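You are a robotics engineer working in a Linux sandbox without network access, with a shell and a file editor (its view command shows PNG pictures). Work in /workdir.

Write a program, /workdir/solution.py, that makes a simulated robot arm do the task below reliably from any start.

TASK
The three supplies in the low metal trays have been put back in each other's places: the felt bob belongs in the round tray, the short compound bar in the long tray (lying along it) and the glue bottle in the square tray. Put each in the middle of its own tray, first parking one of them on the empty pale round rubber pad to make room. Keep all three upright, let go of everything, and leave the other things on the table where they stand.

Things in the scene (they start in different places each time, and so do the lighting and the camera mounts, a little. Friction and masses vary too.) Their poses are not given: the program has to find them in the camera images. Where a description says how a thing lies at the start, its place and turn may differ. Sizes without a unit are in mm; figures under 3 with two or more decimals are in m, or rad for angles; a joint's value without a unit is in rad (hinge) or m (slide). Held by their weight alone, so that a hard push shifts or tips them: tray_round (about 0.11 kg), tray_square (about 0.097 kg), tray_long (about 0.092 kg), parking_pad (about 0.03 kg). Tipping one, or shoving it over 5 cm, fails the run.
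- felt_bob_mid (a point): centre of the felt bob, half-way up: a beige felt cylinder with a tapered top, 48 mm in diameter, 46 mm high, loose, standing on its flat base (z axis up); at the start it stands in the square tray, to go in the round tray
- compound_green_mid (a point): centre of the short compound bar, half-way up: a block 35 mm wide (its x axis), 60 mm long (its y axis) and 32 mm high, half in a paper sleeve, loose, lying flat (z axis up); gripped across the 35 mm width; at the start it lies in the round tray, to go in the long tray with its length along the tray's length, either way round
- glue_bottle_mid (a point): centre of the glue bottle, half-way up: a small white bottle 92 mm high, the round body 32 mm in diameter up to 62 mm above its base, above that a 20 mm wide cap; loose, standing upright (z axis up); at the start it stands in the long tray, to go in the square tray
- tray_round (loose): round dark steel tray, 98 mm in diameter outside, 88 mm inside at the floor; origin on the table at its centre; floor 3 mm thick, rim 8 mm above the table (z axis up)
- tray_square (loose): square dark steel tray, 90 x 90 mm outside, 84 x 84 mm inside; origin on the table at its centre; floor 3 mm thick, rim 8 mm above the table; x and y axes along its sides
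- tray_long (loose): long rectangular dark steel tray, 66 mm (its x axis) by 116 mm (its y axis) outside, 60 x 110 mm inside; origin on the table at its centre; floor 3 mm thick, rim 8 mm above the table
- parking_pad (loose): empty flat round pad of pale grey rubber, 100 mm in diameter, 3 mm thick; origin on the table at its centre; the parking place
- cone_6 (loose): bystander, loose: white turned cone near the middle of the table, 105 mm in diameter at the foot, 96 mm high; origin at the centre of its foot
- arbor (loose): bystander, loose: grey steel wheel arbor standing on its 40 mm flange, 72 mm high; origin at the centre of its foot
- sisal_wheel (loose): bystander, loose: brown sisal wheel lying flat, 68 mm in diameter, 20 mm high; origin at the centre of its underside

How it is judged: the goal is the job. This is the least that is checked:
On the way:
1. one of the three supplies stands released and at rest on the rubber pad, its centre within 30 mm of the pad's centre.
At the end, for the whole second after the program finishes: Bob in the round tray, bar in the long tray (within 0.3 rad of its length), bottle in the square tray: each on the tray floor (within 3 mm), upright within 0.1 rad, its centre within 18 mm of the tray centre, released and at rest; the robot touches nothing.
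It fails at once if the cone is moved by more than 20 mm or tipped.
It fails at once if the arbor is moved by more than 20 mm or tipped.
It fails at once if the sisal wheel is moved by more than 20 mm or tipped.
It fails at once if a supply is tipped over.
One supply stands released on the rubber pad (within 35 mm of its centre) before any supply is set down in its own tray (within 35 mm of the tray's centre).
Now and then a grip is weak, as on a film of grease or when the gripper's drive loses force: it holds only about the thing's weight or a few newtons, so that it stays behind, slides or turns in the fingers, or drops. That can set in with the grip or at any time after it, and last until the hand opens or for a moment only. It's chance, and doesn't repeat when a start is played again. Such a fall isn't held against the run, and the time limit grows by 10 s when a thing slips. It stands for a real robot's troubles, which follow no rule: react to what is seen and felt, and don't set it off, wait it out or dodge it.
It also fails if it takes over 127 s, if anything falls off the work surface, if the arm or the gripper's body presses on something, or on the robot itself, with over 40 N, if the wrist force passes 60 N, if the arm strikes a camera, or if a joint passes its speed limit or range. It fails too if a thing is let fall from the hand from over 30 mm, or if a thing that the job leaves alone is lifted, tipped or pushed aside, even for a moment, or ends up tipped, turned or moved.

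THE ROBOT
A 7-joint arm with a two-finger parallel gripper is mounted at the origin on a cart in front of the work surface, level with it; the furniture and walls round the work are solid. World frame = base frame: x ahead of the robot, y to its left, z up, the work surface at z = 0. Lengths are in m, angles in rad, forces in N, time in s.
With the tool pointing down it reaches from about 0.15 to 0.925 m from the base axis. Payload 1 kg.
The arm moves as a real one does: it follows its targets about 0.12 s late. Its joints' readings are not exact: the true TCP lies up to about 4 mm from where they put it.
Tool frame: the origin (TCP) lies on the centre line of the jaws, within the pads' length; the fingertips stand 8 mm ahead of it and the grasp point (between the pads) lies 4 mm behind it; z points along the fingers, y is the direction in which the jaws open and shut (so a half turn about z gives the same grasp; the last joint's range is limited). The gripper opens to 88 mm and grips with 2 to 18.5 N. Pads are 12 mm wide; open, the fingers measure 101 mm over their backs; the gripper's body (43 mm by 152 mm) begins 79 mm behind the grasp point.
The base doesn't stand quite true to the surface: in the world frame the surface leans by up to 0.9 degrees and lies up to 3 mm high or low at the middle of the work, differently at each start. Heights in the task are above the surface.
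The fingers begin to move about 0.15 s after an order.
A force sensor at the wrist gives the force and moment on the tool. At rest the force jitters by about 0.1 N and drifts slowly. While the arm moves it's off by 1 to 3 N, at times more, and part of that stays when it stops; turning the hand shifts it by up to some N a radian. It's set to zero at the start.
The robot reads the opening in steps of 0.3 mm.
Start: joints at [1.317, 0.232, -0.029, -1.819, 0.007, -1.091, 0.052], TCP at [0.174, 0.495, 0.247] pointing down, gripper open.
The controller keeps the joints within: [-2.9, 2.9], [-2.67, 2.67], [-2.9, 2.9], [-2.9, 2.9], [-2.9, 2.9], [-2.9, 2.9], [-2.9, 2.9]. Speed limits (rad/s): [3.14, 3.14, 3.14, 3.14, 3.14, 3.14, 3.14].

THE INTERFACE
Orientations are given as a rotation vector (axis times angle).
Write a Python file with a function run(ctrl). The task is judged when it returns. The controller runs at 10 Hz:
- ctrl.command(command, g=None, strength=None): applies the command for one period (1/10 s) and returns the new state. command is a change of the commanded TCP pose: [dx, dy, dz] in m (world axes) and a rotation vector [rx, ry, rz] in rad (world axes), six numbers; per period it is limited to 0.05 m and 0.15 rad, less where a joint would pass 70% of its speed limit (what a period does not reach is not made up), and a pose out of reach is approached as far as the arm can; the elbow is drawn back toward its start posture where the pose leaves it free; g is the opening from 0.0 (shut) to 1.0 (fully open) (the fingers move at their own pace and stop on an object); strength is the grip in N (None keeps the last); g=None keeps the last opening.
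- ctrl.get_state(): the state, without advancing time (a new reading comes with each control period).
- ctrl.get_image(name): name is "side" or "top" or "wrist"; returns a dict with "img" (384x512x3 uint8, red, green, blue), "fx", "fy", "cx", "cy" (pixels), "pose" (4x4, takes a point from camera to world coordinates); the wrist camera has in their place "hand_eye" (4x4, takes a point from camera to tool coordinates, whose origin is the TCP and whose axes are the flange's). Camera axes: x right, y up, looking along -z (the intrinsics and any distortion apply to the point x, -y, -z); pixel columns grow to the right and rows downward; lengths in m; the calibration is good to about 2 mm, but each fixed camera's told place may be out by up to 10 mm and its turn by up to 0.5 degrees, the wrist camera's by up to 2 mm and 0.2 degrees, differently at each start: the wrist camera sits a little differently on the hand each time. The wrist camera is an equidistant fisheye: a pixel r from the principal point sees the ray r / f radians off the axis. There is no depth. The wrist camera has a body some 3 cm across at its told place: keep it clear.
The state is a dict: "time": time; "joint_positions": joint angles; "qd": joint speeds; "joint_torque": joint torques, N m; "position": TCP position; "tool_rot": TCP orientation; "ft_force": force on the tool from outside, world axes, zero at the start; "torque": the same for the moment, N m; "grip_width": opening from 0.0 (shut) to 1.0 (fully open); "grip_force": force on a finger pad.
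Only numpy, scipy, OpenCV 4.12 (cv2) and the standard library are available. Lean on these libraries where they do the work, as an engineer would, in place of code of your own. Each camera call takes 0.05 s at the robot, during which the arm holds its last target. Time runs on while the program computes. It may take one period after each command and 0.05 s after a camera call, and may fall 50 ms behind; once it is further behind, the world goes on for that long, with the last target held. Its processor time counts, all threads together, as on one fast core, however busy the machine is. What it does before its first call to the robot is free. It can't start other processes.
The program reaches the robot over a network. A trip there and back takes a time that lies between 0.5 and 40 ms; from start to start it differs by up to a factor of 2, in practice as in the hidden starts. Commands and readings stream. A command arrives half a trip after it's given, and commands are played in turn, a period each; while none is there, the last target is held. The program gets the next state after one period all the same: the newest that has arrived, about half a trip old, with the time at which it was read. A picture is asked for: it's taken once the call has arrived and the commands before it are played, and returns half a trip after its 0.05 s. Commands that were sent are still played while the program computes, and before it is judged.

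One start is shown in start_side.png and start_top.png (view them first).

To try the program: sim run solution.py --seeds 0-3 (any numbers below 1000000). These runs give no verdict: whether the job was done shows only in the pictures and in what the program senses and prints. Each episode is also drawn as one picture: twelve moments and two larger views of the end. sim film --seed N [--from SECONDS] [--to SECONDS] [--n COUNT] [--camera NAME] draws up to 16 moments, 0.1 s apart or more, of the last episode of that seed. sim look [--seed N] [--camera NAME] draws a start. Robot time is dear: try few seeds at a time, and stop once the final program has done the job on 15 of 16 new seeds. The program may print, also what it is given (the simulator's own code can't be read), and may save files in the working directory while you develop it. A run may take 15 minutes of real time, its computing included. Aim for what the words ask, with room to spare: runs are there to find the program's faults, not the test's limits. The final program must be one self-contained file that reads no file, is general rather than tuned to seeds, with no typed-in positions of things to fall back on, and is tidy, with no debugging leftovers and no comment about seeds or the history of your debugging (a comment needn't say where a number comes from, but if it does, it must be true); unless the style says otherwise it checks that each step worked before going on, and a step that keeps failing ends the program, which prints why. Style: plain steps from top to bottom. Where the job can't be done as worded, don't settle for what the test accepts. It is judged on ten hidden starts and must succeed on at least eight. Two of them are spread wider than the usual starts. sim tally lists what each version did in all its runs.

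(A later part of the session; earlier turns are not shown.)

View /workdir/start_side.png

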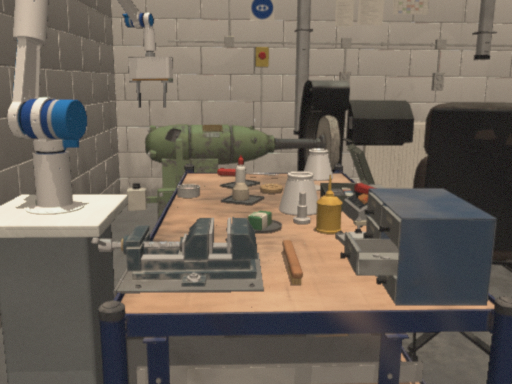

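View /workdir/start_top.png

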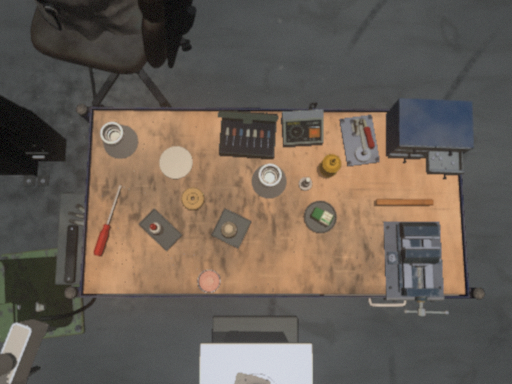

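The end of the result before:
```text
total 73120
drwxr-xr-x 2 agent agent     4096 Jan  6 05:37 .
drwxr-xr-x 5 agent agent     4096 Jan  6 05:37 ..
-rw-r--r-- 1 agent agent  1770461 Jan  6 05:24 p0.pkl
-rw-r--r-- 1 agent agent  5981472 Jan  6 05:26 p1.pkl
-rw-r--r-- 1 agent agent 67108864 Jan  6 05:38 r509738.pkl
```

```bash
cd /workdir; rm d/r509738.pkl; python3 - <<'E'
s=open('wrap.txt').read()
s=s.replace("""        _pk.dump(_L, open(f'd/r{tag}.pkl', 'wb')); print('log', tag)""","""        F = _L.pop('fits'); _L['n'] = len(F)
        for i in range(0, len(F), 80): _pk.dump(F[i:i + 80], open(f'd/f{tag}_{i}.pkl', 'wb'))
        _pk.dump(_L, open(f'd/r{tag}.pkl', 'wb')); print('log', tag)""")
open('wrap.txt','w').write(s)
E
cat > lg.py <<'E'
import pickle,numpy as np,cv2
np.set_printoptions(precision=4,suppress=True,linewidth=200)
def load(tag):
    L=pickle.load(open(f'd/r{tag}.pkl','rb'));L['fits']=sum((pickle.load(open(f'd/f{tag}_{i}.pkl','rb')) for i in range(0,L['n'],80)),[]);return L
def show(tag,t0=0,t1=999,steps=True):
    L=load(tag);ev=[]
    if steps:
      for c,g,s in L['steps']: ev.append((s['time'],0,f"p={s['position']*1000} w={s['grip_width']*88:.1f} gf={s['grip_force']:.1f} F={s['ft_force'].round(1)}"))
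    for t,sh,n,g,r,tu,(p,m),dt in L['fits']: ev.append((t,1,f"      FIT {n} {(p[:3]*1000).round(1)} {p[3]:.2f} m={m:.2f} r={r} dt={dt:.3f}"))
    for t,n,a in L['marks']: ev.append((t,2,f'==== {n} {a}'))
    for t,_,x in sorted(ev,key=lambda e:e[:2]):
        if t0<=t<=t1: print(f'{t:.2f}',x)
if __name__=='__main__':
    import sys;np.set_printoptions(precision=1);show(sys.argv[1],*map(float,sys.argv[2:]))
E
cat solution.py wrap.txt > dev.py; time sim run dev.py --seeds 1-3; df -h . | tail -1
```

```text
seed 1: ran (70.23 s, 1.72 s of it while the program computed)
  peaks (forces smoothed over 0.04 s; joint_speed as a share of its limit): {'wrist_N': 13.57, 'joint_speed': 0.3}
  printed:
    bar on pad: 4.2 mm off centre, 0.00 rad askew at 23.7 s
    bob on round tray: 5.8 mm off centre, 0.00 rad askew at 41.2 s
    bottle on square tray: 3.1 mm off centre, 0.00 rad askew at 53.5 s
    bar on long tray: 2.9 mm off centre, 0.02 rad askew at 68.9 s
    All three supplies stand in their own trays.
    log 120282
seed 2: ran (62.21 s, 1.02 s of it while the program computed)
  peaks (forces smoothed over 0.04 s; joint_speed as a share of its limit): {'wrist_N': 12.12, 'joint_speed': 0.39}
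  printed:
    bar on pad: 0.3 mm off centre, 0.00 rad askew at 20.6 s
    bob on round tray: 1.4 mm off centre, 0.00 rad askew at 32.2 s
    bottle on square tray: 3.2 mm off centre, 0.00 rad askew at 48.4 s
    bar on long tray: 1.1 mm off centre, 0.06 rad askew at 60.8 s
    All three supplies stand in their own trays.
    log 305620
seed 3: ran (61.77 s, 1.55 s of it while the program computed)
  peaks (forces smoothed over 0.04 s; joint_speed as a share of its limit): {'wrist_N': 16.72, 'joint_speed': 0.31}
  printed:
    bar on pad: 1.8 mm off centre, 0.00 rad askew at 20.9 s
    bob on round tray: 1.5 mm off centre, 0.00 rad askew at 33.0 s
    bottle on square tray: 2.3 mm off centre, 0.00 rad askew at 45.7 s
    bar on long tray: 1.0 mm off centre, 0.04 rad askew at 60.4 s
    All three supplies stand in their own trays.
    log 729775
seed 1 drawn, picture: /workdir/pics/film_7_1.png
seed 2 drawn, picture: /workdir/pics/film_7_2.png
seed 3 drawn, picture: /workdir/pics/film_7_3.png
3 run
/dev/vda        252G  2.7G   79G   4% /

real	2m4.881s
user	0m0.018s
sys	0m0.009s
```

```bash
cd /workdir; python3 lg.py 120282 0 55
```

```text
0.97 p=[174.2 495.3 246.5] w=88.1 gf=0.0 F=[-0.  -0.1 -0.2]
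1.07 p=[179.7 494.1 246.4] w=88.1 gf=0.0 F=[-0.8  0.9  0.3]
1.18 p=[192.7 488.  243.7] w=88.1 gf=0.0 F=[-1.4  0.  -1. ]
1.27 p=[212.3 478.5 238.4] w=88.1 gf=0.0 F=[-0.1  0.9  0.8]
1.38 p=[237.5 466.6 232. ] w=88.1 gf=0.0 F=[0.6 0.9 0.6]
1.48 p=[264.1 454.  225.4] w=88.1 gf=0.0 F=[0.5 1.  0.2]
1.57 p=[290.1 440.5 218. ] w=88.1 gf=0.0 F=[-0.5  0.9 -1.1]
1.68 p=[316.5 427.9 211.4] w=88.1 gf=0.0 F=[-1.6  0.6  0.2]
1.77 p=[343.1 415.5 205. ] w=88.1 gf=0.0 F=[-1.2  0.4 -0.1]
1.88 p=[369.6 403.2 198.5] w=88.1 gf=0.0 F=[-0.2  0.8  1.5]
1.98 p=[396.1 390.8 192. ] w=88.1 gf=0.0 F=[-0.4  0.4  0.3]
2.08 p=[422.6 378.4 185.6] w=88.1 gf=0.0 F=[ 0.4  0.3 -0.1]
2.17 p=[448.8 366.1 179.2] w=88.1 gf=0.0 F=[ 1.2  1.3 -0.3]
2.27 p=[472.4 354.9 173.3] w=88.1 gf=0.0 F=[1.  0.2 0.8]
2.38 p=[491.2 345.7 168.7] w=88.1 gf=0.0 F=[-0.2  0.2  0.6]
2.48 p=[504.1 339.  165.9] w=88.1 gf=0.0 F=[ 0.1 -0.6 -0.4]
2.58 p=[507.9 338.1 165. ] w=88.1 gf=0.0 F=[-0.3  0.1 -0.1]
2.67 p=[507.9 339.3 164.6] w=88.1 gf=0.0 F=[-0.3 -0.1  0.2]
2.77 p=[507.8 340.3 164.3] w=88.1 gf=0.0 F=[-0.7 -0.1  0.1]
2.88 p=[508.1 340.7 164.8] w=88.1 gf=0.0 F=[-0.6  0.1 -0.1]
2.88       FIT round tray [511.7 331.9   0.8] 0.00 m=1.00 r=0.03 dt=0.011
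3.02 p=[508.7 339.8 165.2] w=88.1 gf=0.0 F=[-0.6 -0.1  0.1]
3.12 p=[510.9 334.4 165.1] w=88.1 gf=0.0 F=[-0.5 -0.6  0.4]
3.23 p=[512.  331.8 165.1] w=88.1 gf=0.0 F=[-0.1 -0.2 -0.1]
3.33 p=[512.  331.8 165.1] w=88.1 gf=0.0 F=[-0.5  0.   0. ]
3.33       FIT bar [512.2 334.    3.8] -0.93 m=0.69 r=0.03 dt=0.043
3.53 p=[512.2 331.3 165. ] w=88.1 gf=0.0 F=[-1.3  0.3 -0.1]
3.63 p=[514.9 325.5 165. ] w=88.1 gf=0.0 F=[-0.3  0.2 -0.8]
3.73 p=[520.3 314.  164.8] w=88.1 gf=0.0 F=[-0.5  0.7 -0.4]
3.83 p=[529.8 294.3 164.9] w=88.1 gf=0.0 F=[-0.8  0.4 -0.5]
3.93 p=[542.  268.4 165.2] w=88.1 gf=0.0 F=[-2.3  0.1 -2.4]
4.03 p=[554.2 240.8 165.6] w=88.1 gf=0.0 F=[-0.9  1.  -0.7]
4.13 p=[566.5 213.6 165.6] w=88.1 gf=0.0 F=[-0.4  0.4  0.2]
4.23 p=[577.9 189.  165.7] w=88.1 gf=0.0 F=[-0.2 -0.8 -0.6]
4.33 p=[586.9 169.4 165.6] w=88.1 gf=0.0 F=[-0.8 -0.7  0.8]
4.43 p=[593.  156.3 165.6] w=88.1 gf=0.0 F=[-0.5 -0.6  0.4]
4.53 p=[595.6 150.7 165.5] w=88.1 gf=0.0 F=[-0.5 -0.3  0. ]
4.63 p=[595.9 151.3 165. ] w=88.1 gf=0.0 F=[-0.3  0.1 -0. ]
4.73 p=[596.1 152.4 164.5] w=88.1 gf=0.0 F=[-0.7 -0.   0.1]
4.83 p=[596.5 152.8 164.6] w=88.1 gf=0.0 F=[-0.8  0.   0.1]
4.83       FIT pad [604.2 145.5  -0.1] 0.00 m=1.00 r=0.03 dt=0.009
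4.98 p=[595.7 152.  164.9] w=88.1 gf=0.0 F=[-0.9 -0.4  0.5]
5.08 p=[589.9 147.1 164.7] w=88.1 gf=0.0 F=[-0.9  0.6 -0. ]
5.18 p=[577.8 138.5 164.5] w=88.1 gf=0.0 F=[-0.3  0.3  0.7]
5.28 p=[560.1 123.4 164.6] w=88.1 gf=0.0 F=[-1.  -0.4 -0.7]
5.38 p=[537.1 103.1 164.9] w=88.1 gf=0.0 F=[-1.3 -0.8 -1.3]
5.48 p=[512.3  81.6 165.1] w=88.1 gf=0.0 F=[-0.9  0.3  0.2]
5.58 p=[487.6  60.2 165.3] w=88.1 gf=0.0 F=[-0.1  0.4 -0.5]
5.68 p=[464.8  40.6 165.3] w=88.1 gf=0.0 F=[-1.   0.1 -0.9]
5.78 p=[446.4  25.  165.3] w=88.1 gf=0.0 F=[-0.9  0.3 -0.6]
5.88 p=[434.   14.4 165.3] w=88.1 gf=0.0 F=[-1.5 -0.2 -0.3]
5.98 p=[429.3   9.5 165.4] w=88.1 gf=0.0 F=[-1.9 -0.5 -0.1]
6.08 p=[428.6   7.6 165.3] w=88.1 gf=0.0 F=[-0.7 -0.2  0.1]
6.18 p=[428.5   7.8 165.1] w=88.1 gf=0.0 F=[-0.9  0.1  0.1]
6.18       FIT long tray [436.8  -0.    0.4] 0.05 m=0.96 r=0.03 dt=0.013
6.33 p=[428.7   7.2 164.9] w=88.1 gf=0.0 F=[-1.6  0.5 -0.3]
6.43 p=[432.6   3.1 165.2] w=88.1 gf=0.0 F=[-0.6  0.5  0.3]
6.53 p=[436.    0.5 165.2] w=88.1 gf=0.0 F=[-0.8  0.  -0. ]
6.63 p=[436.6  -0.  165. ] w=88.1 gf=0.0 F=[-0.8  0.1 -0. ]
6.73 p=[436.9  -0.  164.9] w=88.1 gf=0.0 F=[-1.1 -0.1  0.1]
6.73       FIT bottle [437.8   6.5   3.4] 0.05 m=1.00 r=0.03 dt=0.013
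6.88 p=[437.2  -0.8 164.7] w=88.1 gf=0.0 F=[-0.7  0.5 -0.1]
6.98 p=[437.2  -6.2 164.7] w=88.1 gf=0.0 F=[-1.1  0.3 -0.1]
7.08 p=[436.3 -18.6 165. ] w=88.1 gf=0.0 F=[-1.2  0.7  0.5]
7.18 p=[435.5 -38.8 165.3] w=88.1 gf=0.0 F=[-2.   0.9 -0.8]
7.28 p=[434.9 -64.4 165.4] w=88.1 gf=0.0 F=[-0.9 -1.4 -0.6]
7.38 p=[434.  -91.7 165.4] w=88.1 gf=0.0 F=[-2.1 -0.2  0.2]
7.48 p=[ 433.  -119.1  165.4] w=88.1 gf=0.0 F=[-0.9 -0.1  0.5]
7.58 p=[ 432.1 -146.2  165.4] w=88.1 gf=0.0 F=[-1.7  0.1  0.1]
7.68 p=[ 431.1 -170.3  165.4] w=88.1 gf=0.0 F=[-1.3 -1.5  0.4]
7.78 p=[ 430.3 -189.3  165.3] w=88.1 gf=0.0 F=[-1.6 -1.   0.7]
7.88 p=[ 429.6 -202.   165.3] w=88.1 gf=0.0 F=[-1.1  0.3 -0.3]
7.98 p=[ 429.  -206.5  165.3] w=88.1 gf=0.0 F=[-1.3 -0.   0.4]
8.08 p=[ 429.6 -206.3  164.7] w=88.1 gf=0.0 F=[-1.3  0.4  0.3]
8.18 p=[ 430.4 -206.   164.7] w=88.1 gf=0.0 F=[-1.   0.4 -0. ]
8.28 p=[ 430.8 -205.9  165.2] w=88.1 gf=0.0 F=[-1.3  0.5  0.1]
8.28       FIT square tray [ 441.4 -215.5    1. ] 1.20 m=1.00 r=0.03 dt=0.017
8.43 p=[ 430.9 -206.4  165.1] w=88.1 gf=0.0 F=[-1.5  0.8  0.1]
8.53 p=[ 435.2 -210.3  165.5] w=88.1 gf=0.0 F=[-1.7  0.4  0. ]
8.63 p=[ 440.3 -214.3  165.5] w=88.1 gf=0.0 F=[-1.3  0.5  0.1]
8.73 p=[ 441.3 -215.3  165.1] w=88.1 gf=0.0 F=[-1.2  0.3 -0.2]
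8.83 p=[ 441.6 -215.5  164.7] w=88.1 gf=0.0 F=[-1.3  0.3  0.2]
8.83       FIT bob [ 436.4 -217.2    4. ] 1.20 m=1.00 r=0.03 dt=0.012
8.83 ==== grasp ['bar']
8.98 p=[ 442.2 -215.7  164.8] w=88.1 gf=0.0 F=[-1.4  0.4  0. ]
9.08 p=[ 442.  -214.7  165. ] w=83.8 gf=0.0 F=[-1.3 -0.2 -0.1]
9.18 p=[ 442.3 -208.9  164.9] w=67.8 gf=0.0 F=[-1.2  0.   0.3]
9.28 p=[ 443.9 -195.6  165. ] w=61.9 gf=0.0 F=[-0.8  0.   0.3]
9.38 p=[ 446.8 -174.6  165. ] w=61.2 gf=0.0 F=[-2.5 -0.4 -0. ]
9.48 p=[ 450.5 -147.5  165.1] w=60.9 gf=0.0 F=[-1.5  0.7 -0.6]
9.58 p=[ 454.3 -118.9  165.2] w=60.9 gf=0.0 F=[-1.4  1.2  1.4]
9.68 p=[458.  -90.2 165.2] w=60.9 gf=0.0 F=[-0.5 -0.6  0.3]
9.78 p=[461.6 -61.6 165.3] w=60.9 gf=0.0 F=[-0.9 -0.7  1.3]
9.88 p=[465.3 -33.  165.3] w=60.9 gf=0.0 F=[-0.8 -0.4  0.4]
9.98 p=[468.4  -4.4 165. ] w=60.9 gf=0.0 F=[-0.7  0.6 -0.6]
10.08 p=[471.3  24.  165.4] w=60.9 gf=0.0 F=[ 0.4 -0.1 -0.1]
10.18 p=[475.1  52.5 165.7] w=60.9 gf=0.0 F=[-1.   0.6  1.6]
10.28 p=[478.7  81.  165.7] w=60.9 gf=0.0 F=[ 0.5 -1.2  0.5]
10.38 p=[482.4 109.6 165.8] w=60.9 gf=0.0 F=[-0.1 -0.5  0.1]
10.48 p=[486.  138.1 165.8] w=60.9 gf=0.0 F=[ 0.4 -0.9  0. ]
10.58 p=[489.7 166.7 165.8] w=60.9 gf=0.0 F=[-0.4  0.5 -0.3]
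10.68 p=[493.3 195.3 165.9] w=60.9 gf=0.0 F=[-1.3 -1.3  0.5]
10.78 p=[497.  223.8 165.9] w=60.9 gf=0.0 F=[-0.6  1.8 -0.6]
10.88 p=[500.7 252.4 166. ] w=60.9 gf=0.0 F=[-1.3 -0.4 -0.4]
10.98 p=[504.2 280.5 166. ] w=60.9 gf=0.0 F=[-0.3 -0.5  0.9]
11.08 p=[507.  304.4 165.9] w=60.9 gf=0.0 F=[-1.8 -0.2  1.4]
11.18 p=[509.3 322.  165.7] w=60.9 gf=0.0 F=[-0.7  0.4  0.4]
11.28 p=[510.7 332.1 165.4] w=60.9 gf=0.0 F=[-0.2  0.6  0.2]
11.38 p=[510.9 335.  165.1] w=60.9 gf=0.0 F=[-0.3  0.   0.1]
11.48 p=[511.6 334.2 165.2] w=60.9 gf=0.0 F=[-0.3 -0.2 -0. ]
11.58 p=[512.1 333.8 165.2] w=60.9 gf=0.0 F=[-0.2 -0.2  0.1]
11.58       FIT bar [512.2 333.5   3.8] -0.93 m=0.69 r=0.03 dt=0.042
11.79 p=[512.2 333.8 165.1] w=60.9 gf=0.0 F=[-0.3 -0.1 -0.1]
11.89 p=[512.2 333.5 165. ] w=60.9 gf=0.0 F=[-0.3 -0.1  0.1]
11.99 p=[512.3 333.3 164.6] w=60.9 gf=0.0 F=[-0.1 -0.7  0.2]
12.09 p=[513.2 334.1 162. ] w=60.9 gf=0.0 F=[ 0.1 -0.1 -0.2]
12.19 p=[513.5 334.3 155.1] w=60.9 gf=0.0 F=[-0.9  0.3  0.8]
12.29 p=[513.  334.  143.7] w=60.9 gf=0.0 F=[-0.1 -0.2  0.5]
12.39 p=[512.5 333.8 129.3] w=60.9 gf=0.0 F=[ 0.2 -0.5  0.1]
12.49 p=[512.2 333.6 114.1] w=60.9 gf=0.0 F=[-1.1 -0.1  0.7]
12.59 p=[512.2 333.6  99.2] w=60.9 gf=0.0 F=[0.1 0.7 0.1]
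12.69 p=[512.1 333.5  85.2] w=60.9 gf=0.0 F=[-0.9 -0.1  0.7]
12.79 p=[512.  333.4  73.9] w=60.9 gf=0.0 F=[-0.7 -0.5  0.2]
12.89 p=[512.1 333.2  66.2] w=60.9 gf=0.0 F=[-0.1 -0.2 -0.2]
12.99 p=[512.2 333.4  63. ] w=60.9 gf=0.0 F=[-0.1 -0.4  0.2]
13.09 p=[512.6 333.7  61.4] w=60.9 gf=0.0 F=[-0.3  0.4  0.1]
13.19 p=[512.7 333.7  58.6] w=60.9 gf=0.0 F=[-0.6  0.   0.3]
13.29 p=[512.6 333.7  54.2] w=60.9 gf=0.0 F=[-0.2  0.4  0.2]
13.39 p=[512.4 333.6  48.3] w=60.9 gf=0.0 F=[-0.6  0.3 -0.2]
13.49 p=[512.3 333.5  42.2] w=60.9 gf=0.0 F=[-0.9 -0.3  0.1]
13.59 p=[512.3 333.5  36.2] w=60.9 gf=0.0 F=[-0.6 -0.6 -0.1]
13.69 p=[512.2 333.4  30.7] w=60.9 gf=0.0 F=[-0.2 -0.3 -0.3]
13.79 p=[512.2 333.4  26.3] w=60.9 gf=0.0 F=[-0.1 -0.2 -0.2]
13.89 p=[512.1 333.4  23.4] w=60.9 gf=0.0 F=[-0.3 -0.4 -0.3]
13.99 p=[512.1 333.4  22.5] w=60.9 gf=0.0 F=[-0.2 -0.1 -0. ]
14.09 p=[512.  333.3  22.4] w=60.9 gf=0.0 F=[-0.5 -0.1  0.2]
14.19 p=[511.8 333.2  22.3] w=60.9 gf=0.0 F=[-0.3 -0.1  0.3]
14.29 p=[511.6 333.   22.2] w=56.9 gf=0.0 F=[-0.3  0.2  0.2]
14.39 p=[511.6 333.   22.2] w=40.9 gf=0.0 F=[-0.4 -0.1  0. ]
14.49 p=[511.9 333.1  22.3] w=33.9 gf=18.0 F=[-0.6 -0.3  0.3]
14.59 p=[512.  333.2  22.3] w=33.9 gf=18.0 F=[-0.6 -0.3 -0.3]
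14.59       FIT bar [  0.3   1.7 -19. ] 1.58 m=0.71 r=0.006 dt=0.011
14.59 ==== carry ['bar', 'pad']
14.74 p=[512.  333.4  22.4] w=33.9 gf=18.0 F=[-0.5 -0.2 -1.3]
14.74       FIT bar [  0.3   1.8 -19. ] 1.58 m=0.71 r=0.012 dt=0.010
14.89 p=[511.2 333.   25. ] w=33.9 gf=18.0 F=[-0.2 -0.3 -2. ]
14.89       FIT bar [  0.4   1.8 -19. ] 1.58 m=0.71 r=0.012 dt=0.012
15.04 p=[512.  333.3  33.3] w=33.9 gf=18.0 F=[-0.3 -0.2 -1.9]
15.04       FIT bar [  0.5   1.8 -19. ] 1.57 m=0.71 r=0.012 dt=0.012
15.19 p=[512.5 329.7  40.8] w=33.9 gf=18.0 F=[-0.5  0.1 -2.2]
15.19       FIT bar [  0.5   1.9 -19. ] 1.57 m=0.71 r=0.012 dt=0.015
15.35 p=[511.1 317.8  41.2] w=33.9 gf=18.0 F=[ 0.1 -0.2 -1.6]
15.35       FIT bar [  0.4   1.9 -19. ] 1.57 m=0.69 r=0.012 dt=0.012
15.50 p=[511.  306.3  41.2] w=33.9 gf=18.0 F=[-0.   0.3 -1.9]
15.50       FIT bar [  0.5   1.9 -19. ] 1.57 m=0.71 r=0.012 dt=0.014
15.65 p=[511.1 294.   41.2] w=33.9 gf=18.0 F=[-0.7  0.3 -2. ]
15.65       FIT bar [  0.4   1.9 -19. ] 1.57 m=0.69 r=0.012 dt=0.012
15.80 p=[511.3 281.7  41.2] w=33.9 gf=18.0 F=[-0.1  0.2 -2.4]
15.80       FIT bar [  0.4   1.9 -19. ] 1.57 m=0.69 r=0.012 dt=0.008
15.95 p=[512.4 269.4  41.2] w=33.9 gf=18.0 F=[-0.1 -0.2 -1.5]
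15.95       FIT bar [  0.5   1.9 -19. ] 1.57 m=0.71 r=0.012 dt=0.008
16.10 p=[515.5 257.5  41.3] w=33.9 gf=18.0 F=[-1.  -0.4 -2.1]
16.10       FIT bar [  0.4   1.9 -19. ] 1.57 m=0.69 r=0.012 dt=0.008
16.26 p=[521.4 246.   41.3] w=33.9 gf=18.0 F=[-0.1  0.6 -1.6]
16.26       FIT bar [  0.4   2.  -19. ] 1.57 m=0.69 r=0.012 dt=0.012
16.41 p=[528.4 235.4  41.9] w=33.9 gf=18.0 F=[-0.2  0.2 -1.9]
16.41       FIT bar [  0.4   1.9 -19. ] 1.57 m=0.69 r=0.012 dt=0.010
16.56 p=[536.9 225.3  42.1] w=33.9 gf=18.0 F=[-0.3  0.1 -2.6]
16.56       FIT bar [  0.4   1.9 -19. ] 1.57 m=0.69 r=0.012 dt=0.011
16.71 p=[545. 215.  42.] w=33.9 gf=18.0 F=[-0.3  0.3 -1.9]
16.71       FIT bar [  0.4   1.9 -19. ] 1.57 m=0.69 r=0.012 dt=0.011
16.86 p=[552.6 204.4  42. ] w=33.9 gf=18.0 F=[ 0.2  0.3 -2.3]
16.86       FIT bar [  0.5   2.  -19. ] 1.56 m=0.69 r=0.012 dt=0.012
17.02 p=[560.3 193.6  42. ] w=33.9 gf=18.0 F=[ 0.1  0.4 -1.5]
17.02       FIT bar [  0.4   2.  -19. ] 1.56 m=0.69 r=0.012 dt=0.012
17.17 p=[568.5 183.7  42. ] w=33.9 gf=18.0 F=[ 0.2  0.8 -1.8]
17.17       FIT bar [  0.5   2.  -19. ] 1.57 m=0.69 r=0.012 dt=0.011
17.32 p=[577.4 173.9  41.9] w=33.9 gf=18.0 F=[ 0.2 -0.1 -2.4]
17.32       FIT bar [  0.5   2.  -19. ] 1.56 m=0.69 r=0.012 dt=0.008
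17.47 p=[586.5 164.6  41.9] w=33.9 gf=18.0 F=[ 0.4  0.3 -1.8]
17.47       FIT bar [  0.4   1.9 -19. ] 1.56 m=0.64 r=0.012 dt=0.008
17.62 p=[594.5 156.4  41.9] w=33.9 gf=18.0 F=[-0.3  0.5 -1.9]
17.62       FIT bar [  0.5   1.9 -19. ] 1.56 m=0.65 r=0.012 dt=0.008
17.77 p=[600.2 150.5  41.7] w=33.9 gf=18.0 F=[-0.2  0.3 -1.6]
17.77       FIT bar [  0.4   2.  -19. ] 1.56 m=0.67 r=0.012 dt=0.008
17.93 p=[603.4 146.4  41. ] w=33.9 gf=18.0 F=[ 0.4  0.1 -1.7]
17.93       FIT bar [  0.4   1.9 -19. ] 1.56 m=0.67 r=0.012 dt=0.008
17.93 ==== set_down ['bar']
18.07 p=[604.1 146.5  40.5] w=33.9 gf=18.0 F=[ 0.4  0.6 -1.4]
18.18 p=[604.3 145.3  40.4] w=33.9 gf=18.0 F=[ 0.3  0.1 -1.6]
18.27 p=[604.3 145.1  40.3] w=33.9 gf=18.0 F=[ 0.4  0.1 -1.7]
18.38 p=[604.2 145.2  40.2] w=33.9 gf=18.0 F=[ 0.3  0.1 -1.4]
18.48 p=[604.2 145.4  39.9] w=33.9 gf=18.0 F=[ 0.2  0.1 -1.4]
18.57 p=[604.2 145.5  39.2] w=33.9 gf=18.0 F=[ 0.1  0.3 -1.6]
18.68 p=[604.2 145.6  38.1] w=33.9 gf=18.0 F=[ 0.3 -0.  -1.7]
18.77 p=[604.2 145.6  36.6] w=33.9 gf=18.0 F=[ 0.1  0.3 -1.6]
18.88 p=[604.2 145.6  35.1] w=33.9 gf=18.0 F=[ 0.1  0.1 -1.4]
18.98 p=[604.2 145.5  33.6] w=33.9 gf=18.0 F=[ 0.2  0.3 -1.6]
19.07 p=[604.3 145.5  32.2] w=33.9 gf=18.0 F=[ 0.2 -0.1 -1.7]
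19.18 p=[604.3 145.5  30.7] w=33.9 gf=18.0 F=[-0.  -0.  -1.6]
19.27 p=[604.3 145.5  29.2] w=33.9 gf=18.0 F=[ 0.6  0.1 -1.7]
19.38 p=[604.3 145.5  27.7] w=33.9 gf=18.0 F=[ 0.3  0.  -1.6]
19.48 p=[604.3 145.5  26.2] w=33.9 gf=18.0 F=[ 0.3  0.2 -1.7]
19.57 p=[604.3 145.5  24.7] w=33.9 gf=18.0 F=[ 0.4  0.3 -1.7]
19.68 p=[604.3 145.5  23.2] w=33.9 gf=18.0 F=[-0.2  0.1 -1.4]
19.77 p=[604.3 145.5  21.7] w=33.9 gf=18.0 F=[ 0.3 -0.3 -0.8]
19.88 p=[605.  145.6  21.3] w=33.9 gf=18.0 F=[-0.7  0.1  4.1]
19.98 p=[605.3 145.6  21.1] w=33.9 gf=18.0 F=[-0.6 -0.   3.5]
19.98 ==== let_go ['bar']
20.07 p=[605.3 145.6  21.1] w=33.9 gf=18.0 F=[0.6 0.  0.2]
20.18 p=[604.3 145.6  21.1] w=37.9 gf=0.0 F=[-0.1  0.4  0.3]
20.27 p=[604.  145.5  21.2] w=53.9 gf=0.0 F=[0.2 0.4 0. ]
20.38 p=[604.1 145.5  21.4] w=60.2 gf=0.0 F=[0.2 0.1 0. ]
20.48 p=[604.2 145.5  21.7] w=60.9 gf=0.0 F=[ 0.3  0.3 -0.2]
20.57 p=[604.3 145.5  21.9] w=60.9 gf=0.0 F=[ 0.2  0.2 -0.1]
20.57 ==== is_placed ['bar', 'pad']
20.68 p=[604.  145.5  22.2] w=60.9 gf=0.0 F=[ 0.3  0.2 -0.1]
20.77 p=[603.4 145.3  25.6] w=60.9 gf=0.0 F=[ 0.2  0.3 -0.3]
20.88 p=[603.6 145.3  35.3] w=60.9 gf=0.0 F=[-0.7 -0.8 -0.6]
20.98 p=[604.  145.4  50.3] w=60.9 gf=0.0 F=[ 0.1  0.2 -0.2]
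21.07 p=[604.4 145.5  69.4] w=60.9 gf=0.0 F=[-0.5 -0.2  0.3]
21.18 p=[604.6 145.6  89.5] w=60.9 gf=0.0 F=[-0.1  0.3 -1.1]
21.27 p=[604.7 145.6 109.6] w=60.9 gf=0.0 F=[ 0.5  0.7 -0.6]
21.38 p=[604.8 145.6 129.1] w=60.9 gf=0.0 F=[-0.2 -0.7 -0.1]
21.48 p=[605.  145.7 145.7] w=60.9 gf=0.0 F=[ 0.5  0.4 -0.1]
21.57 p=[604.9 145.7 157.6] w=60.9 gf=0.0 F=[-0.3 -0.1  0.3]
21.68 p=[604.8 145.6 163.7] w=60.9 gf=0.0 F=[0.3 0.4 0.3]
21.77 p=[604.3 145.5 164.7] w=60.9 gf=0.0 F=[ 0.4  0.2 -0.1]
21.88 p=[604.  145.4 164.8] w=60.9 gf=0.0 F=[ 0.3  0.2 -0. ]
21.88       FIT bar [600.4 146.8   3.2] 3.22 m=0.54 r=0.03 dt=0.043
21.88       FIT bar [600.4 146.8   3.2] 3.22 m=0.54 r=0.12 dt=0.229
22.33 p=[604.3 145.5 165.2] w=60.9 gf=0.0 F=[0.2 0.3 0.2]
22.43 p=[604.5 145.1 165.2] w=60.9 gf=0.0 F=[0.5 0.1 0.1]
22.53 p=[605.1 145.4 165.2] w=60.9 gf=0.0 F=[0.3 0.3 0.1]
22.63 p=[605.4 145.6 165.3] w=60.9 gf=0.0 F=[ 0.  -0.1  0.4]
22.73 p=[605.4 145.7 165.3] w=60.9 gf=0.0 F=[ 0.4 -0.3  0. ]
22.83 p=[605.4 145.7 165.3] w=60.9 gf=0.0 F=[0.5 0.8 0.4]
22.93 p=[605.4 145.6 165.3] w=60.9 gf=0.0 F=[0.8 1.  0.6]
23.03 p=[605.4 145.6 165.3] w=60.9 gf=0.0 F=[ 0.5  0.9 -0.3]
23.13 p=[605.4 145.6 165.3] w=60.9 gf=0.0 F=[ 0.1  0.7 -0.6]
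23.23 p=[605.4 145.6 165.3] w=60.9 gf=0.0 F=[0.7 0.7 0.2]
23.33 p=[605.4 145.6 165.3] w=60.9 gf=0.0 F=[0.1 1.  0.2]
23.43 p=[605.1 146.1 165.2] w=60.9 gf=0.0 F=[0.3 1.1 0. ]
23.53 p=[604.7 145.7 165.2] w=60.9 gf=0.0 F=[ 0.4  0.8 -0.1]
23.53       FIT bar [601.2 145.5   3.2] 3.21 m=0.62 r=0.03 dt=0.039
< truncated lines 246-370 >
...17.1 F=[-0.5 -0.2 -0.2]
34.48       FIT bob [  2.8   1.6 -18. ] 1.57 m=0.89 r=0.012 dt=0.012
34.63 p=[499.6 107.5  39.6] w=44.6 gf=17.8 F=[-0.9 -0.7  0.5]
34.63       FIT bob [  2.7   1.6 -18. ] 1.57 m=0.94 r=0.012 dt=0.011
34.78 p=[497.6 121.2  39.9] w=44.6 gf=18.5 F=[-1.3 -1.1 -0.8]
34.78       FIT bob [  2.8   1.6 -18. ] 1.57 m=0.93 r=0.012 dt=0.013
34.93 p=[498.1 135.8  40.2] w=44.6 gf=17.4 F=[-0.7 -1.2 -0. ]
34.93       FIT bob [  2.8   1.6 -18. ] 1.57 m=0.94 r=0.012 dt=0.012
35.08 p=[498.1 150.2  39.8] w=44.6 gf=16.7 F=[-0.5 -0.9 -0.1]
35.08       FIT bob [  2.8   1.6 -18. ] 1.57 m=0.94 r=0.012 dt=0.009
35.23 p=[498.2 164.5  39.6] w=44.6 gf=17.4 F=[-1.8 -0.5 -0.3]
35.23       FIT bob [  2.9   1.5 -18. ] 1.57 m=0.94 r=0.012 dt=0.008
35.39 p=[499.  179.1  39.5] w=44.6 gf=17.4 F=[-0.2  0.2 -0.7]
35.39       FIT bob [  2.9   1.5 -18. ] 1.57 m=0.93 r=0.012 dt=0.011
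35.54 p=[501.1 193.   39.5] w=44.6 gf=16.7 F=[-0.  -0.3 -0.1]
35.54       FIT bob [  2.9   1.5 -18. ] 1.57 m=0.93 r=0.012 dt=0.010
35.69 p=[504.4 207.   39.5] w=44.6 gf=18.3 F=[-0.5 -0.7  0.1]
35.69       FIT bob [  2.9   1.6 -18. ] 1.57 m=0.93 r=0.012 dt=0.011
35.84 p=[507.6 221.   39.5] w=44.6 gf=18.2 F=[-0.4 -0.2 -0.9]
35.84       FIT bob [  2.9   1.6 -18. ] 1.57 m=0.94 r=0.012 dt=0.012
35.99 p=[509.4 235.2  39.5] w=44.6 gf=16.7 F=[-1.3 -0.6  0.7]
35.99       FIT bob [  2.9   1.6 -18. ] 1.57 m=0.93 r=0.012 dt=0.012
36.15 p=[509.9 249.8  39.5] w=44.6 gf=17.8 F=[-0.7 -0.3 -1.1]
36.15       FIT bob [  2.9   1.6 -18. ] 1.57 m=0.94 r=0.012 dt=0.010
36.30 p=[510.1 263.9  39.5] w=44.6 gf=17.0 F=[-0.7 -0.4 -0.3]
36.30       FIT bob [  2.9   1.6 -18. ] 1.57 m=0.92 r=0.012 dt=0.011
36.45 p=[510.1 278.3  39.5] w=44.6 gf=18.7 F=[-0.8 -0.9 -0.4]
36.45       FIT bob [  2.9   1.6 -18. ] 1.57 m=0.94 r=0.012 dt=0.010
36.60 p=[510.1 292.7  39.5] w=44.6 gf=16.9 F=[-1.5 -0.5  0.2]
36.60       FIT bob [  2.9   1.6 -18. ] 1.57 m=0.93 r=0.012 dt=0.012
36.75 p=[510.1 306.8  39.5] w=44.6 gf=18.3 F=[-0.3 -0.5 -0.5]
36.75       FIT bob [  3.    1.6 -18. ] 1.57 m=0.94 r=0.012 dt=0.012
36.90 p=[510.1 318.5  39.5] w=44.6 gf=17.6 F=[-0.9 -0.5 -0.5]
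36.90       FIT bob [  2.9   1.6 -18. ] 1.57 m=0.97 r=0.012 dt=0.012
37.06 p=[510.3 326.9  39.5] w=44.6 gf=17.5 F=[-1.1 -0.4 -0.5]
37.06       FIT bob [  2.9   1.7 -18. ] 1.57 m=0.94 r=0.012 dt=0.008
37.06 ==== set_down ['bob']
37.21 p=[511.5 332.2  39.5] w=44.6 gf=17.4 F=[-0.  -0.2 -0.4]
37.31 p=[511.1 333.2  39.4] w=44.6 gf=17.6 F=[-0.4  0.2 -0.6]
37.41 p=[511.3 332.5  39.4] w=44.6 gf=18.3 F=[-0.1 -0.  -0.5]
37.51 p=[511.6 332.1  39.5] w=44.6 gf=17.0 F=[-0.4 -0.2 -0. ]
37.61 p=[511.6 331.9  39.1] w=44.6 gf=18.6 F=[-0.2 -0.  -0.9]
37.71 p=[511.7 331.9  38.4] w=44.6 gf=17.1 F=[-0.6  0.1 -0.2]
37.81 p=[511.8 331.9  37.3] w=44.6 gf=18.1 F=[-0.3 -0.  -0.4]
37.91 p=[511.8 331.9  35.9] w=44.6 gf=17.8 F=[-0.2 -0.  -0.3]
38.01 p=[511.8 331.9  34.4] w=44.6 gf=17.2 F=[-0.6 -0.  -0.4]
38.11 p=[511.8 331.9  32.9] w=44.6 gf=18.5 F=[-0.6 -0.2 -0.9]
38.21 p=[511.8 331.9  31.4] w=44.6 gf=17.0 F=[-0.2 -0.  -0.2]
38.31 p=[511.8 331.9  29.9] w=44.6 gf=18.1 F=[-0.3 -0.4 -0.6]
38.41 p=[511.8 331.9  28.4] w=44.6 gf=17.8 F=[-0.2 -0.1 -0.4]
38.51 p=[511.9 331.9  26.9] w=44.6 gf=17.8 F=[-0.2 -0.3 -0.6]
38.61 p=[511.9 331.9  25.4] w=44.6 gf=17.7 F=[-0.3 -0.1 -0.6]
38.71 p=[511.8 331.9  23.9] w=44.6 gf=17.7 F=[-0.5 -0.1 -0.3]
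38.81 p=[511.8 331.9  22.4] w=44.6 gf=17.7 F=[-0.1 -0.3 -0.1]
38.91 p=[511.9 331.9  20.9] w=44.6 gf=17.7 F=[-0.5 -0.  -0.5]
39.01 p=[511.8 331.9  19.5] w=44.6 gf=17.8 F=[-1.  -0.2  1.6]
39.11 p=[512.2 332.1  19.3] w=44.6 gf=17.8 F=[-0.7 -0.3  1.8]
39.11 ==== let_go ['bob']
39.21 p=[512.3 332.1  19.4] w=44.6 gf=17.8 F=[-0.3 -0.1  0.8]
39.31 p=[512.  332.   19.5] w=48.6 gf=0.0 F=[-0.5 -0.   0.3]
39.41 p=[511.7 331.9  19.6] w=64.8 gf=0.0 F=[-0.4 -0.1  0.2]
39.51 p=[511.8 331.9  19.8] w=72.8 gf=0.0 F=[-0.3 -0.2  0.2]
39.61 p=[511.8 332.   19.9] w=73.8 gf=0.0 F=[-0.3 -0.1  0.2]
39.71 p=[511.9 332.   20.1] w=73.8 gf=0.0 F=[-0.4 -0.2  0.2]
39.71 ==== is_placed ['bob', 'round tray']
39.81 p=[511.6 331.8  20.4] w=74.2 gf=0.0 F=[-0.3  0.1  0.1]
39.91 p=[511.1 331.5  24. ] w=74.2 gf=0.0 F=[-0.1 -0.8 -0.6]
40.01 p=[511.3 331.5  33.7] w=74.2 gf=0.0 F=[-0.8 -0.5 -1. ]
40.11 p=[511.6 331.7  48.6] w=74.2 gf=0.0 F=[-1.5 -0.1 -0.9]
40.21 p=[512.  332.   67.6] w=74.2 gf=0.0 F=[-1.   0.9 -0.4]
40.31 p=[512.2 332.1  87.7] w=74.2 gf=0.0 F=[0.3 0.2 0.4]
40.41 p=[512.2 332.1 107.8] w=74.2 gf=0.0 F=[ 0.4 -0.3  0.7]
40.51 p=[512.3 332.2 127.4] w=74.2 gf=0.0 F=[-0.2  0.2 -0.5]
40.61 p=[512.4 332.3 144.3] w=74.2 gf=0.0 F=[-0.3 -0.5 -0.2]
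40.71 p=[512.4 332.3 156.7] w=74.2 gf=0.0 F=[-0.6 -0.4 -0.3]
40.81 p=[512.3 332.2 163.5] w=74.2 gf=0.0 F=[-0.6  0.1  0.5]
40.91 p=[511.9 332.  164.8] w=74.2 gf=0.0 F=[-0.3  0.   0.3]
41.01 p=[511.6 331.8 164.8] w=74.2 gf=0.0 F=[-0.1  0.   0.1]
41.01       FIT bob [514.8 336.3   3.5] 2.25 m=1.00 r=0.03 dt=0.015
41.16 p=[511.7 331.8 165.1] w=74.2 gf=0.0 F=[-0.2 -0.1  0.2]
41.16       FIT round tray [511.5 331.5   0.6] 0.00 m=1.00 r=0.03 dt=0.009
41.16 ==== grasp ['bottle']
41.31 p=[511.8 331.9 165.2] w=74.2 gf=0.0 F=[-0.1 -0.2  0.1]
41.41 p=[512.  331.4 165.3] w=69.8 gf=0.0 F=[-0.4 -0.   0.4]
41.51 p=[510.4 326.5 165.1] w=59.9 gf=0.0 F=[ 0.1 -0.1  0.4]
41.61 p=[507.  313.1 164.9] w=58.2 gf=0.0 F=[ 0.   0.2 -0.1]
41.71 p=[502.5 292.2 164.9] w=57.9 gf=0.0 F=[-0.7  1.2  0.1]
41.81 p=[496.8 265.8 165.1] w=57.9 gf=0.0 F=[-1.1 -0.1  0.4]
41.91 p=[490.6 237.7 165.3] w=57.9 gf=0.0 F=[-0.9  0.2  0.9]
42.01 p=[484.2 209.5 165.4] w=57.9 gf=0.0 F=[-1.   0.2  0.5]
42.11 p=[477.8 181.4 165.4] w=57.9 gf=0.0 F=[-1.8 -0.8  0.4]
42.21 p=[471.5 153.4 165.4] w=57.9 gf=0.0 F=[-0.8 -0.8  0.8]
42.31 p=[465.2 125.3 165.4] w=57.9 gf=0.0 F=[ 1.1 -0.5  2.1]
42.41 p=[458.9  97.1 165.3] w=57.9 gf=0.0 F=[-1.3 -0.1  0.2]
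42.51 p=[452.5  69.3 165.3] w=57.9 gf=0.0 F=[ 0.2 -0.6  0.9]
42.61 p=[446.7  44.3 165.3] w=57.9 gf=0.0 F=[-0.9 -0.7  0.6]
42.71 p=[442.2  24.6 165.3] w=57.9 gf=0.0 F=[-1.1 -0.   1.2]
42.81 p=[439.2  11.9 165.2] w=57.9 gf=0.0 F=[-0.5 -0.1  0. ]
42.91 p=[438.2   7.  165.2] w=57.9 gf=0.0 F=[-1.  -0.2  0. ]
43.01 p=[438.    5.8 165.1] w=57.9 gf=0.0 F=[-1.  -0.1  0.2]
43.11 p=[438.    6.4 165.1] w=57.9 gf=0.0 F=[-1.2  0.2  0. ]
43.11       FIT bottle [437.6   6.7   3.4] 0.05 m=1.00 r=0.03 dt=0.012
43.26 p=[438.    6.7 165. ] w=57.9 gf=0.0 F=[-0.9  0.1  0.1]
43.36 p=[437.8   6.8 165. ] w=57.9 gf=0.0 F=[-1.   0.2  0.1]
43.46 p=[437.9   6.8 164.6] w=57.9 gf=0.0 F=[-1.3  0.2  0.2]
43.56 p=[438.2   6.8 162.1] w=57.9 gf=0.0 F=[-1.6  0.1  0.4]
43.66 p=[438.2   6.7 155. ] w=57.9 gf=0.0 F=[-0.6 -0.5  0.8]
43.76 p=[438.1   6.7 143.8] w=57.9 gf=0.0 F=[-1.5 -0.2  1.4]
43.86 p=[437.9   6.7 129.5] w=57.9 gf=0.0 F=[-1.  -0.1 -0.1]
43.96 p=[437.7   6.7 114.6] w=57.9 gf=0.0 F=[-0.9  0.4  0.7]
44.06 p=[437.5   6.7  99.9] w=57.9 gf=0.0 F=[-1.  -0.5  0.5]
44.16 p=[437.2   6.6  87.3] w=57.9 gf=0.0 F=[-0.7 -0.3  0.1]
44.26 p=[437.2   6.6  78.1] w=57.9 gf=0.0 F=[-1.5  0.  -0. ]
44.36 p=[437.3   6.6  72.8] w=57.9 gf=0.0 F=[-0.9 -0.1  0.2]
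44.46 p=[437.8   6.7  70.4] w=57.9 gf=0.0 F=[-1.  -0.   0.3]
44.56 p=[438.1   6.8  67.7] w=57.9 gf=0.0 F=[-0.7 -0.1  0.5]
44.66 p=[438.1   6.8  63.3] w=57.9 gf=0.0 F=[-1.2  0.1 -0.3]
44.76 p=[437.9   6.7  57.6] w=57.9 gf=0.0 F=[-1.  -0.1 -0.1]
44.86 p=[437.7   6.7  51.5] w=57.9 gf=0.0 F=[-0.3 -0.8 -0.1]
44.96 p=[437.7   6.7  45.4] w=57.9 gf=0.0 F=[-0.9 -0.2 -0.3]
45.06 p=[437.6   6.7  39.9] w=57.9 gf=0.0 F=[-0.9 -0.2  0.1]
45.16 p=[437.5   6.7  35.5] w=57.9 gf=0.0 F=[-0.9 -0.1  0.7]
45.26 p=[437.5   6.7  32.7] w=57.9 gf=0.0 F=[-0.9  0.1  0.3]
45.36 p=[437.6   6.8  31.8] w=57.9 gf=0.0 F=[-0.8  0.1  0.3]
45.46 p=[437.7   6.7  31.7] w=57.9 gf=0.0 F=[-0.9  0.1  0.3]
45.56 p=[437.7   6.7  31.6] w=57.9 gf=0.0 F=[-0.7 -0.2  0.3]
45.66 p=[437.6   6.7  31.4] w=53.9 gf=0.0 F=[-0.8 -0.1  0.1]
45.76 p=[437.5   6.7  31.3] w=37.9 gf=0.0 F=[-1.  -0.1  0.1]
45.86 p=[437.5   6.7  31.3] w=31.3 gf=18.0 F=[-1.4  0.1  2.3]
45.96 p=[437.5   6.7  31.3] w=31.3 gf=17.9 F=[-0.9 -0.2  0.5]
45.96       FIT bottle [  1.6   2.2 -28. ] 1.57 m=0.99 r=0.006 dt=0.008
45.96 ==== carry ['bottle', 'square tray']
46.12 p=[437.5   6.7  31.8] w=31.3 gf=17.9 F=[-0.5  0.1 -0.6]
46.12       FIT bottle [  1.5   2.2 -28. ] 1.57 m=1.00 r=0.012 dt=0.011
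46.27 p=[436.3   6.6  35.6] w=31.3 gf=17.9 F=[-1.  -0.1 -0.7]
46.27       FIT bottle [  1.6   2.2 -28. ] 1.57 m=1.00 r=0.012 dt=0.010
46.42 p=[436.6   7.   42.9] w=31.3 gf=17.9 F=[-1.5  0.7 -0.9]
46.42       FIT bottle [  1.5   2.2 -28. ] 1.57 m=1.00 r=0.012 dt=0.012
46.57 p=[433.5   8.2  49.7] w=31.3 gf=17.9 F=[-0.7  0.  -0.2]
46.57       FIT bottle [  1.5   2.3 -28. ] 1.57 m=0.99 r=0.012 dt=0.012
46.72 p=[417.5   8.1  49.8] w=31.3 gf=17.9 F=[-0.5 -0.2 -1.2]
46.72       FIT bottle [  1.5   2.2 -28. ] 1.57 m=0.99 r=0.012 dt=0.010
46.87 p=[402.4   7.5  49.8] w=31.3 gf=17.9 F=[-0.5  0.4 -0.3]
46.87       FIT bottle [  1.5   2.3 -28. ] 1.57 m=0.97 r=0.012 dt=0.010
47.02 p=[388.3   4.1  49.9] w=31.3 gf=17.9 F=[-1.5  0.6  0.1]
47.02       FIT bottle [  1.4   2.2 -28. ] 1.57 m=1.00 r=0.012 dt=0.010
47.17 p=[380.3  -6.6  49.9] w=31.3 gf=17.9 F=[-1.3  0.5 -0.8]
47.17       FIT bottle [  1.4   2.3 -28. ] 1.57 m=0.99 r=0.012 dt=0.012
47.33 p=[378.7 -21.5  50. ] w=31.3 gf=17.9 F=[-1.1  0.4  0.3]
47.33       FIT bottle [  1.3   2.2 -28. ] 1.57 m=1.00 r=0.012 dt=0.012
47.48 p=[377.7 -36.7  50.1] w=31.3 gf=17.9 F=[-0.7  0.1  0.1]
47.48       FIT bottle [  1.3   2.2 -28. ] 1.57 m=1.00 r=0.012 dt=0.011
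47.62 p=[378.8 -51.7  50.2] w=31.3 gf=17.9 F=[-1.4  0.1 -0.2]
47.62       FIT bottle [  1.3   2.3 -28. ] 1.57 m=1.00 r=0.012 dt=0.010
47.78 p=[382.6 -66.4  50.1] w=31.3 gf=17.9 F=[-1.6  1.   0. ]
47.78       FIT bottle [  1.4   2.2 -28. ] 1.57 m=1.00 r=0.012 dt=0.008
47.93 p=[389.8 -79.9  50. ] w=31.3 gf=17.9 F=[-1.  -0.2 -0.4]
47.93       FIT bottle [  1.3   2.2 -28. ] 1.57 m=1.00 r=0.012 dt=0.010
48.08 p=[399.4 -91.3  49.9] w=31.3 gf=17.9 F=[-0.7 -0.6 -0.1]
48.08       FIT bottle [  1.6   2.2 -28. ] 1.57 m=0.96 r=0.012 dt=0.010
48.23 p=[ 409.8 -101.7   49.8] w=31.3 gf=17.9 F=[-0.9  0.2 -0.4]
48.23       FIT bottle [  1.5   2.2 -28. ] 1.57 m=1.00 r=0.012 dt=0.008
48.38 p=[ 420.2 -112.3   49.8] w=31.3 gf=17.9 F=[-1.5  0.7 -0.7]
48.38       FIT bottle [  1.5   2.2 -28. ] 1.57 m=1.00 r=0.012 dt=0.008
48.53 p=[ 430.2 -123.4   49.7] w=31.3 gf=17.9 F=[-0.9  0.1 -0.1]
48.53       FIT bottle [  1.5   2.2 -28. ] 1.57 m=0.99 r=0.012 dt=0.008
48.69 p=[ 438.6 -136.    49.7] w=31.3 gf=17.9 F=[-0.8  0.2 -1. ]
48.69       FIT bottle [  1.5   2.2 -28. ] 1.57 m=0.99 r=0.012 dt=0.010
48.84 p=[ 443.2 -149.8   49.7] w=31.3 gf=17.9 F=[-0.8  0.2  0. ]
48.84       FIT bottle [  1.5   2.2 -28. ] 1.57 m=1.00 r=0.012 dt=0.012
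48.99 p=[ 444.  -164.7   49.7] w=31.3 gf=17.9 F=[-1.   0.8 -0.3]
48.99       FIT bottle [  1.5   2.2 -28. ] 1.57 m=1.00 r=0.012 dt=0.010
49.14 p=[ 444.  -179.7   49.7] w=31.3 gf=17.9 F=[-1.  -0.3 -0.1]
49.14       FIT bottle [  1.5   2.2 -28. ] 1.57 m=0.99 r=0.012 dt=0.012
49.29 p=[ 444.1 -194.    49.7] w=31.3 gf=17.9 F=[-0.5 -0.1 -0.1]
49.29       FIT bottle [  1.5   2.2 -28. ] 1.57 m=0.99 r=0.012 dt=0.012
49.45 p=[ 443.9 -205.3   49.7] w=31.3 gf=17.9 F=[-1.1 -0.1 -0.5]
49.45       FIT bottle [  1.5   2.2 -28. ] 1.57 m=0.99 r=0.012 dt=0.011
49.60 p=[ 442.4 -212.4   49.7] w=31.3 gf=17.9 F=[-1.4  0.2 -0.5]
49.60       FIT bottle [  1.5   2.2 -28. ] 1.57 m=1.00 r=0.012 dt=0.011
49.60 ==== set_down ['bottle']
49.75 p=[ 441.6 -215.1   49.7] w=31.3 gf=17.9 F=[-0.9 -0.5 -0.3]
49.85 p=[ 441.5 -215.2   49.6] w=31.3 gf=17.9 F=[-0.9 -0.1 -0.2]
49.95 p=[ 441.6 -215.2   49.5] w=31.3 gf=17.9 F=[-0.9 -0.2 -0.2]
50.05 p=[ 441.8 -215.3   49.5] w=31.3 gf=17.9 F=[-0.9 -0.1 -0.2]
50.15 p=[ 442.3 -215.5   49.1] w=31.3 gf=17.9 F=[-0.8 -0.2 -0.3]
50.25 p=[ 442.6 -215.7   48.1] w=31.3 gf=17.9 F=[-0.6  0.  -0.2]
50.35 p=[ 442.2 -215.6   46.5] w=31.3 gf=17.9 F=[-1.  -0.2 -0.3]
50.45 p=[ 441.9 -215.5   44.8] w=31.3 gf=17.9 F=[-1.1 -0.  -0.2]
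50.55 p=[ 441.7 -215.5   43.2] w=31.3 gf=17.9 F=[-0.9 -0.4  0.1]
50.65 p=[ 441.7 -215.5   41.7] w=31.3 gf=17.9 F=[-0.8 -0.   0.1]
50.75 p=[ 441.6 -215.4   40.1] w=31.3 gf=17.9 F=[-1.1 -0.3 -0.3]
50.85 p=[ 441.6 -215.4   38.6] w=31.3 gf=17.9 F=[-0.7 -0.  -0.2]
50.95 p=[ 441.6 -215.4   37.1] w=31.3 gf=17.9 F=[-0.7 -0.2 -0.2]
51.05 p=[ 441.6 -215.4   35.6] w=31.3 gf=17.9 F=[-1.  -0.  -0.2]
51.15 p=[ 441.6 -215.4   34.1] w=31.3 gf=17.9 F=[-1.3 -0.  -0.3]
51.25 p=[ 441.6 -215.4   32.6] w=31.3 gf=17.9 F=[-1.  -0.1 -0.5]
51.35 p=[ 441.6 -215.5   31.4] w=31.3 gf=17.9 F=[-1.9  0.9  7.5]
51.45 p=[ 441.7 -215.5   31.3] w=31.3 gf=17.9 F=[-2.9  1.7 11.7]
51.45 ==== let_go ['bottle']
51.55 p=[ 441.7 -215.6   31.4] w=31.3 gf=17.9 F=[-2.   0.8  5.7]
51.65 p=[ 441.7 -215.5   31.3] w=35.2 gf=0.0 F=[-1.1  0.   0.3]
51.75 p=[ 441.6 -215.4   31.2] w=51.2 gf=0.0 F=[-0.9 -0.1  0.3]
51.85 p=[ 441.4 -215.4   31.1] w=57.2 gf=0.0 F=[-0.8 -0.2  0.3]
51.95 p=[ 441.4 -215.4   31.3] w=57.9 gf=0.0 F=[-1.2 -0.1  0.2]
52.05 p=[ 441.5 -215.4   31.5] w=57.9 gf=0.0 F=[-1.  -0.   0.2]
52.05 ==== is_placed ['bottle', 'square tray']
52.15 p=[ 441.2 -215.3   32.3] w=57.9 gf=0.0 F=[-0.9 -0.1 -0.2]
52.25 p=[ 440.  -214.8   36.3] w=57.9 gf=0.0 F=[-1.5  0.3  0.1]
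52.35 p=[ 440.  -214.7   45.7] w=57.9 gf=0.0 F=[-0.6  0.7 -0. ]
52.45 p=[ 441.  -214.6   60.4] w=57.9 gf=0.0 F=[-1.4  0.3  0.3]
52.55 p=[ 441.3 -214.8   79.1] w=57.9 gf=0.0 F=[-0.4 -0.4  0.8]
52.65 p=[ 441.5 -214.9   99. ] w=57.9 gf=0.0 F=[-1.  -1.5  0.8]
52.75 p=[ 441.7 -215.   118.9] w=57.9 gf=0.0 F=[-1.1  0.1  0. ]
52.85 p=[ 441.8 -215.1  137. ] w=57.9 gf=0.0 F=[-1.   0.7  0.9]
52.95 p=[ 441.9 -215.1  151.6] w=57.9 gf=0.0 F=[-0.5 -0.2  0.2]
53.05 p=[ 442.  -215.4  161.1] w=57.9 gf=0.0 F=[-1.4  0.2  0.4]
53.15 p=[ 441.7 -215.4  164.4] w=57.9 gf=0.0 F=[-0.9  0.2  0.3]
53.25 p=[ 441.3 -215.3  164.6] w=57.9 gf=0.0 F=[-0.9  0.2  0.2]
53.25       FIT bottle [ 442.  -212.7    3.7] 1.62 m=1.00 r=0.03 dt=0.012
53.40 p=[ 441.2 -215.4  164.7] w=57.9 gf=0.0 F=[-1.1  0.   0.2]
53.40       FIT square tray [ 440.8 -215.5    1.1] 1.20 m=1.00 r=0.03 dt=0.014
53.40 ==== grasp ['bar']
53.55 p=[ 441.3 -215.4  164.8] w=57.9 gf=0.0 F=[-1.1  0.1  0.1]
53.65 p=[ 441.4 -215.5  164.9] w=59.9 gf=0.0 F=[-1.2 -0.2  0.1]
53.75 p=[ 443.5 -212.1  165.4] w=60.9 gf=0.0 F=[-1.8  0.3  0.1]
53.85 p=[ 448.1 -203.1  165.7] w=60.9 gf=0.0 F=[-0.7 -0.8 -0.5]
53.95 p=[ 453.9 -189.2  165.5] w=60.9 gf=0.0 F=[-0.5 -0.5  0.2]
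54.05 p=[ 461.6 -171.5  165.3] w=60.9 gf=0.0 F=[-1.6  0.1 -0.3]
54.15 p=[ 469.8 -152.9  165.2] w=60.9 gf=0.0 F=[-0.6 -1.3 -0.3]
54.25 p=[ 477. -134.  165.] w=60.9 gf=0.0 F=[-1.7  1.2  0.4]
54.35 p=[ 484.9 -115.5  165.6] w=60.9 gf=0.0 F=[ 0.3  0.1 -0.3]
54.45 p=[493.2 -97.  165.8] w=60.9 gf=0.0 F=[ 0.2 -0.3 -0. ]
54.55 p=[501.3 -78.5 165.8] w=60.9 gf=0.0 F=[-0.6 -0.7  0.3]
54.65 p=[509.5 -60.  165.8] w=60.9 gf=0.0 F=[-1.7 -1.6 -0. ]
54.75 p=[517.6 -41.5 165.8] w=60.9 gf=0.0 F=[-0.1 -0.5 -0. ]
54.85 p=[525.8 -22.9 165.8] w=60.9 gf=0.0 F=[-0.3 -0.2  0.2]
54.95 p=[534.   -4.4 165.9] w=60.9 gf=0.0 F=[-0.1 -1.   0. ]
```

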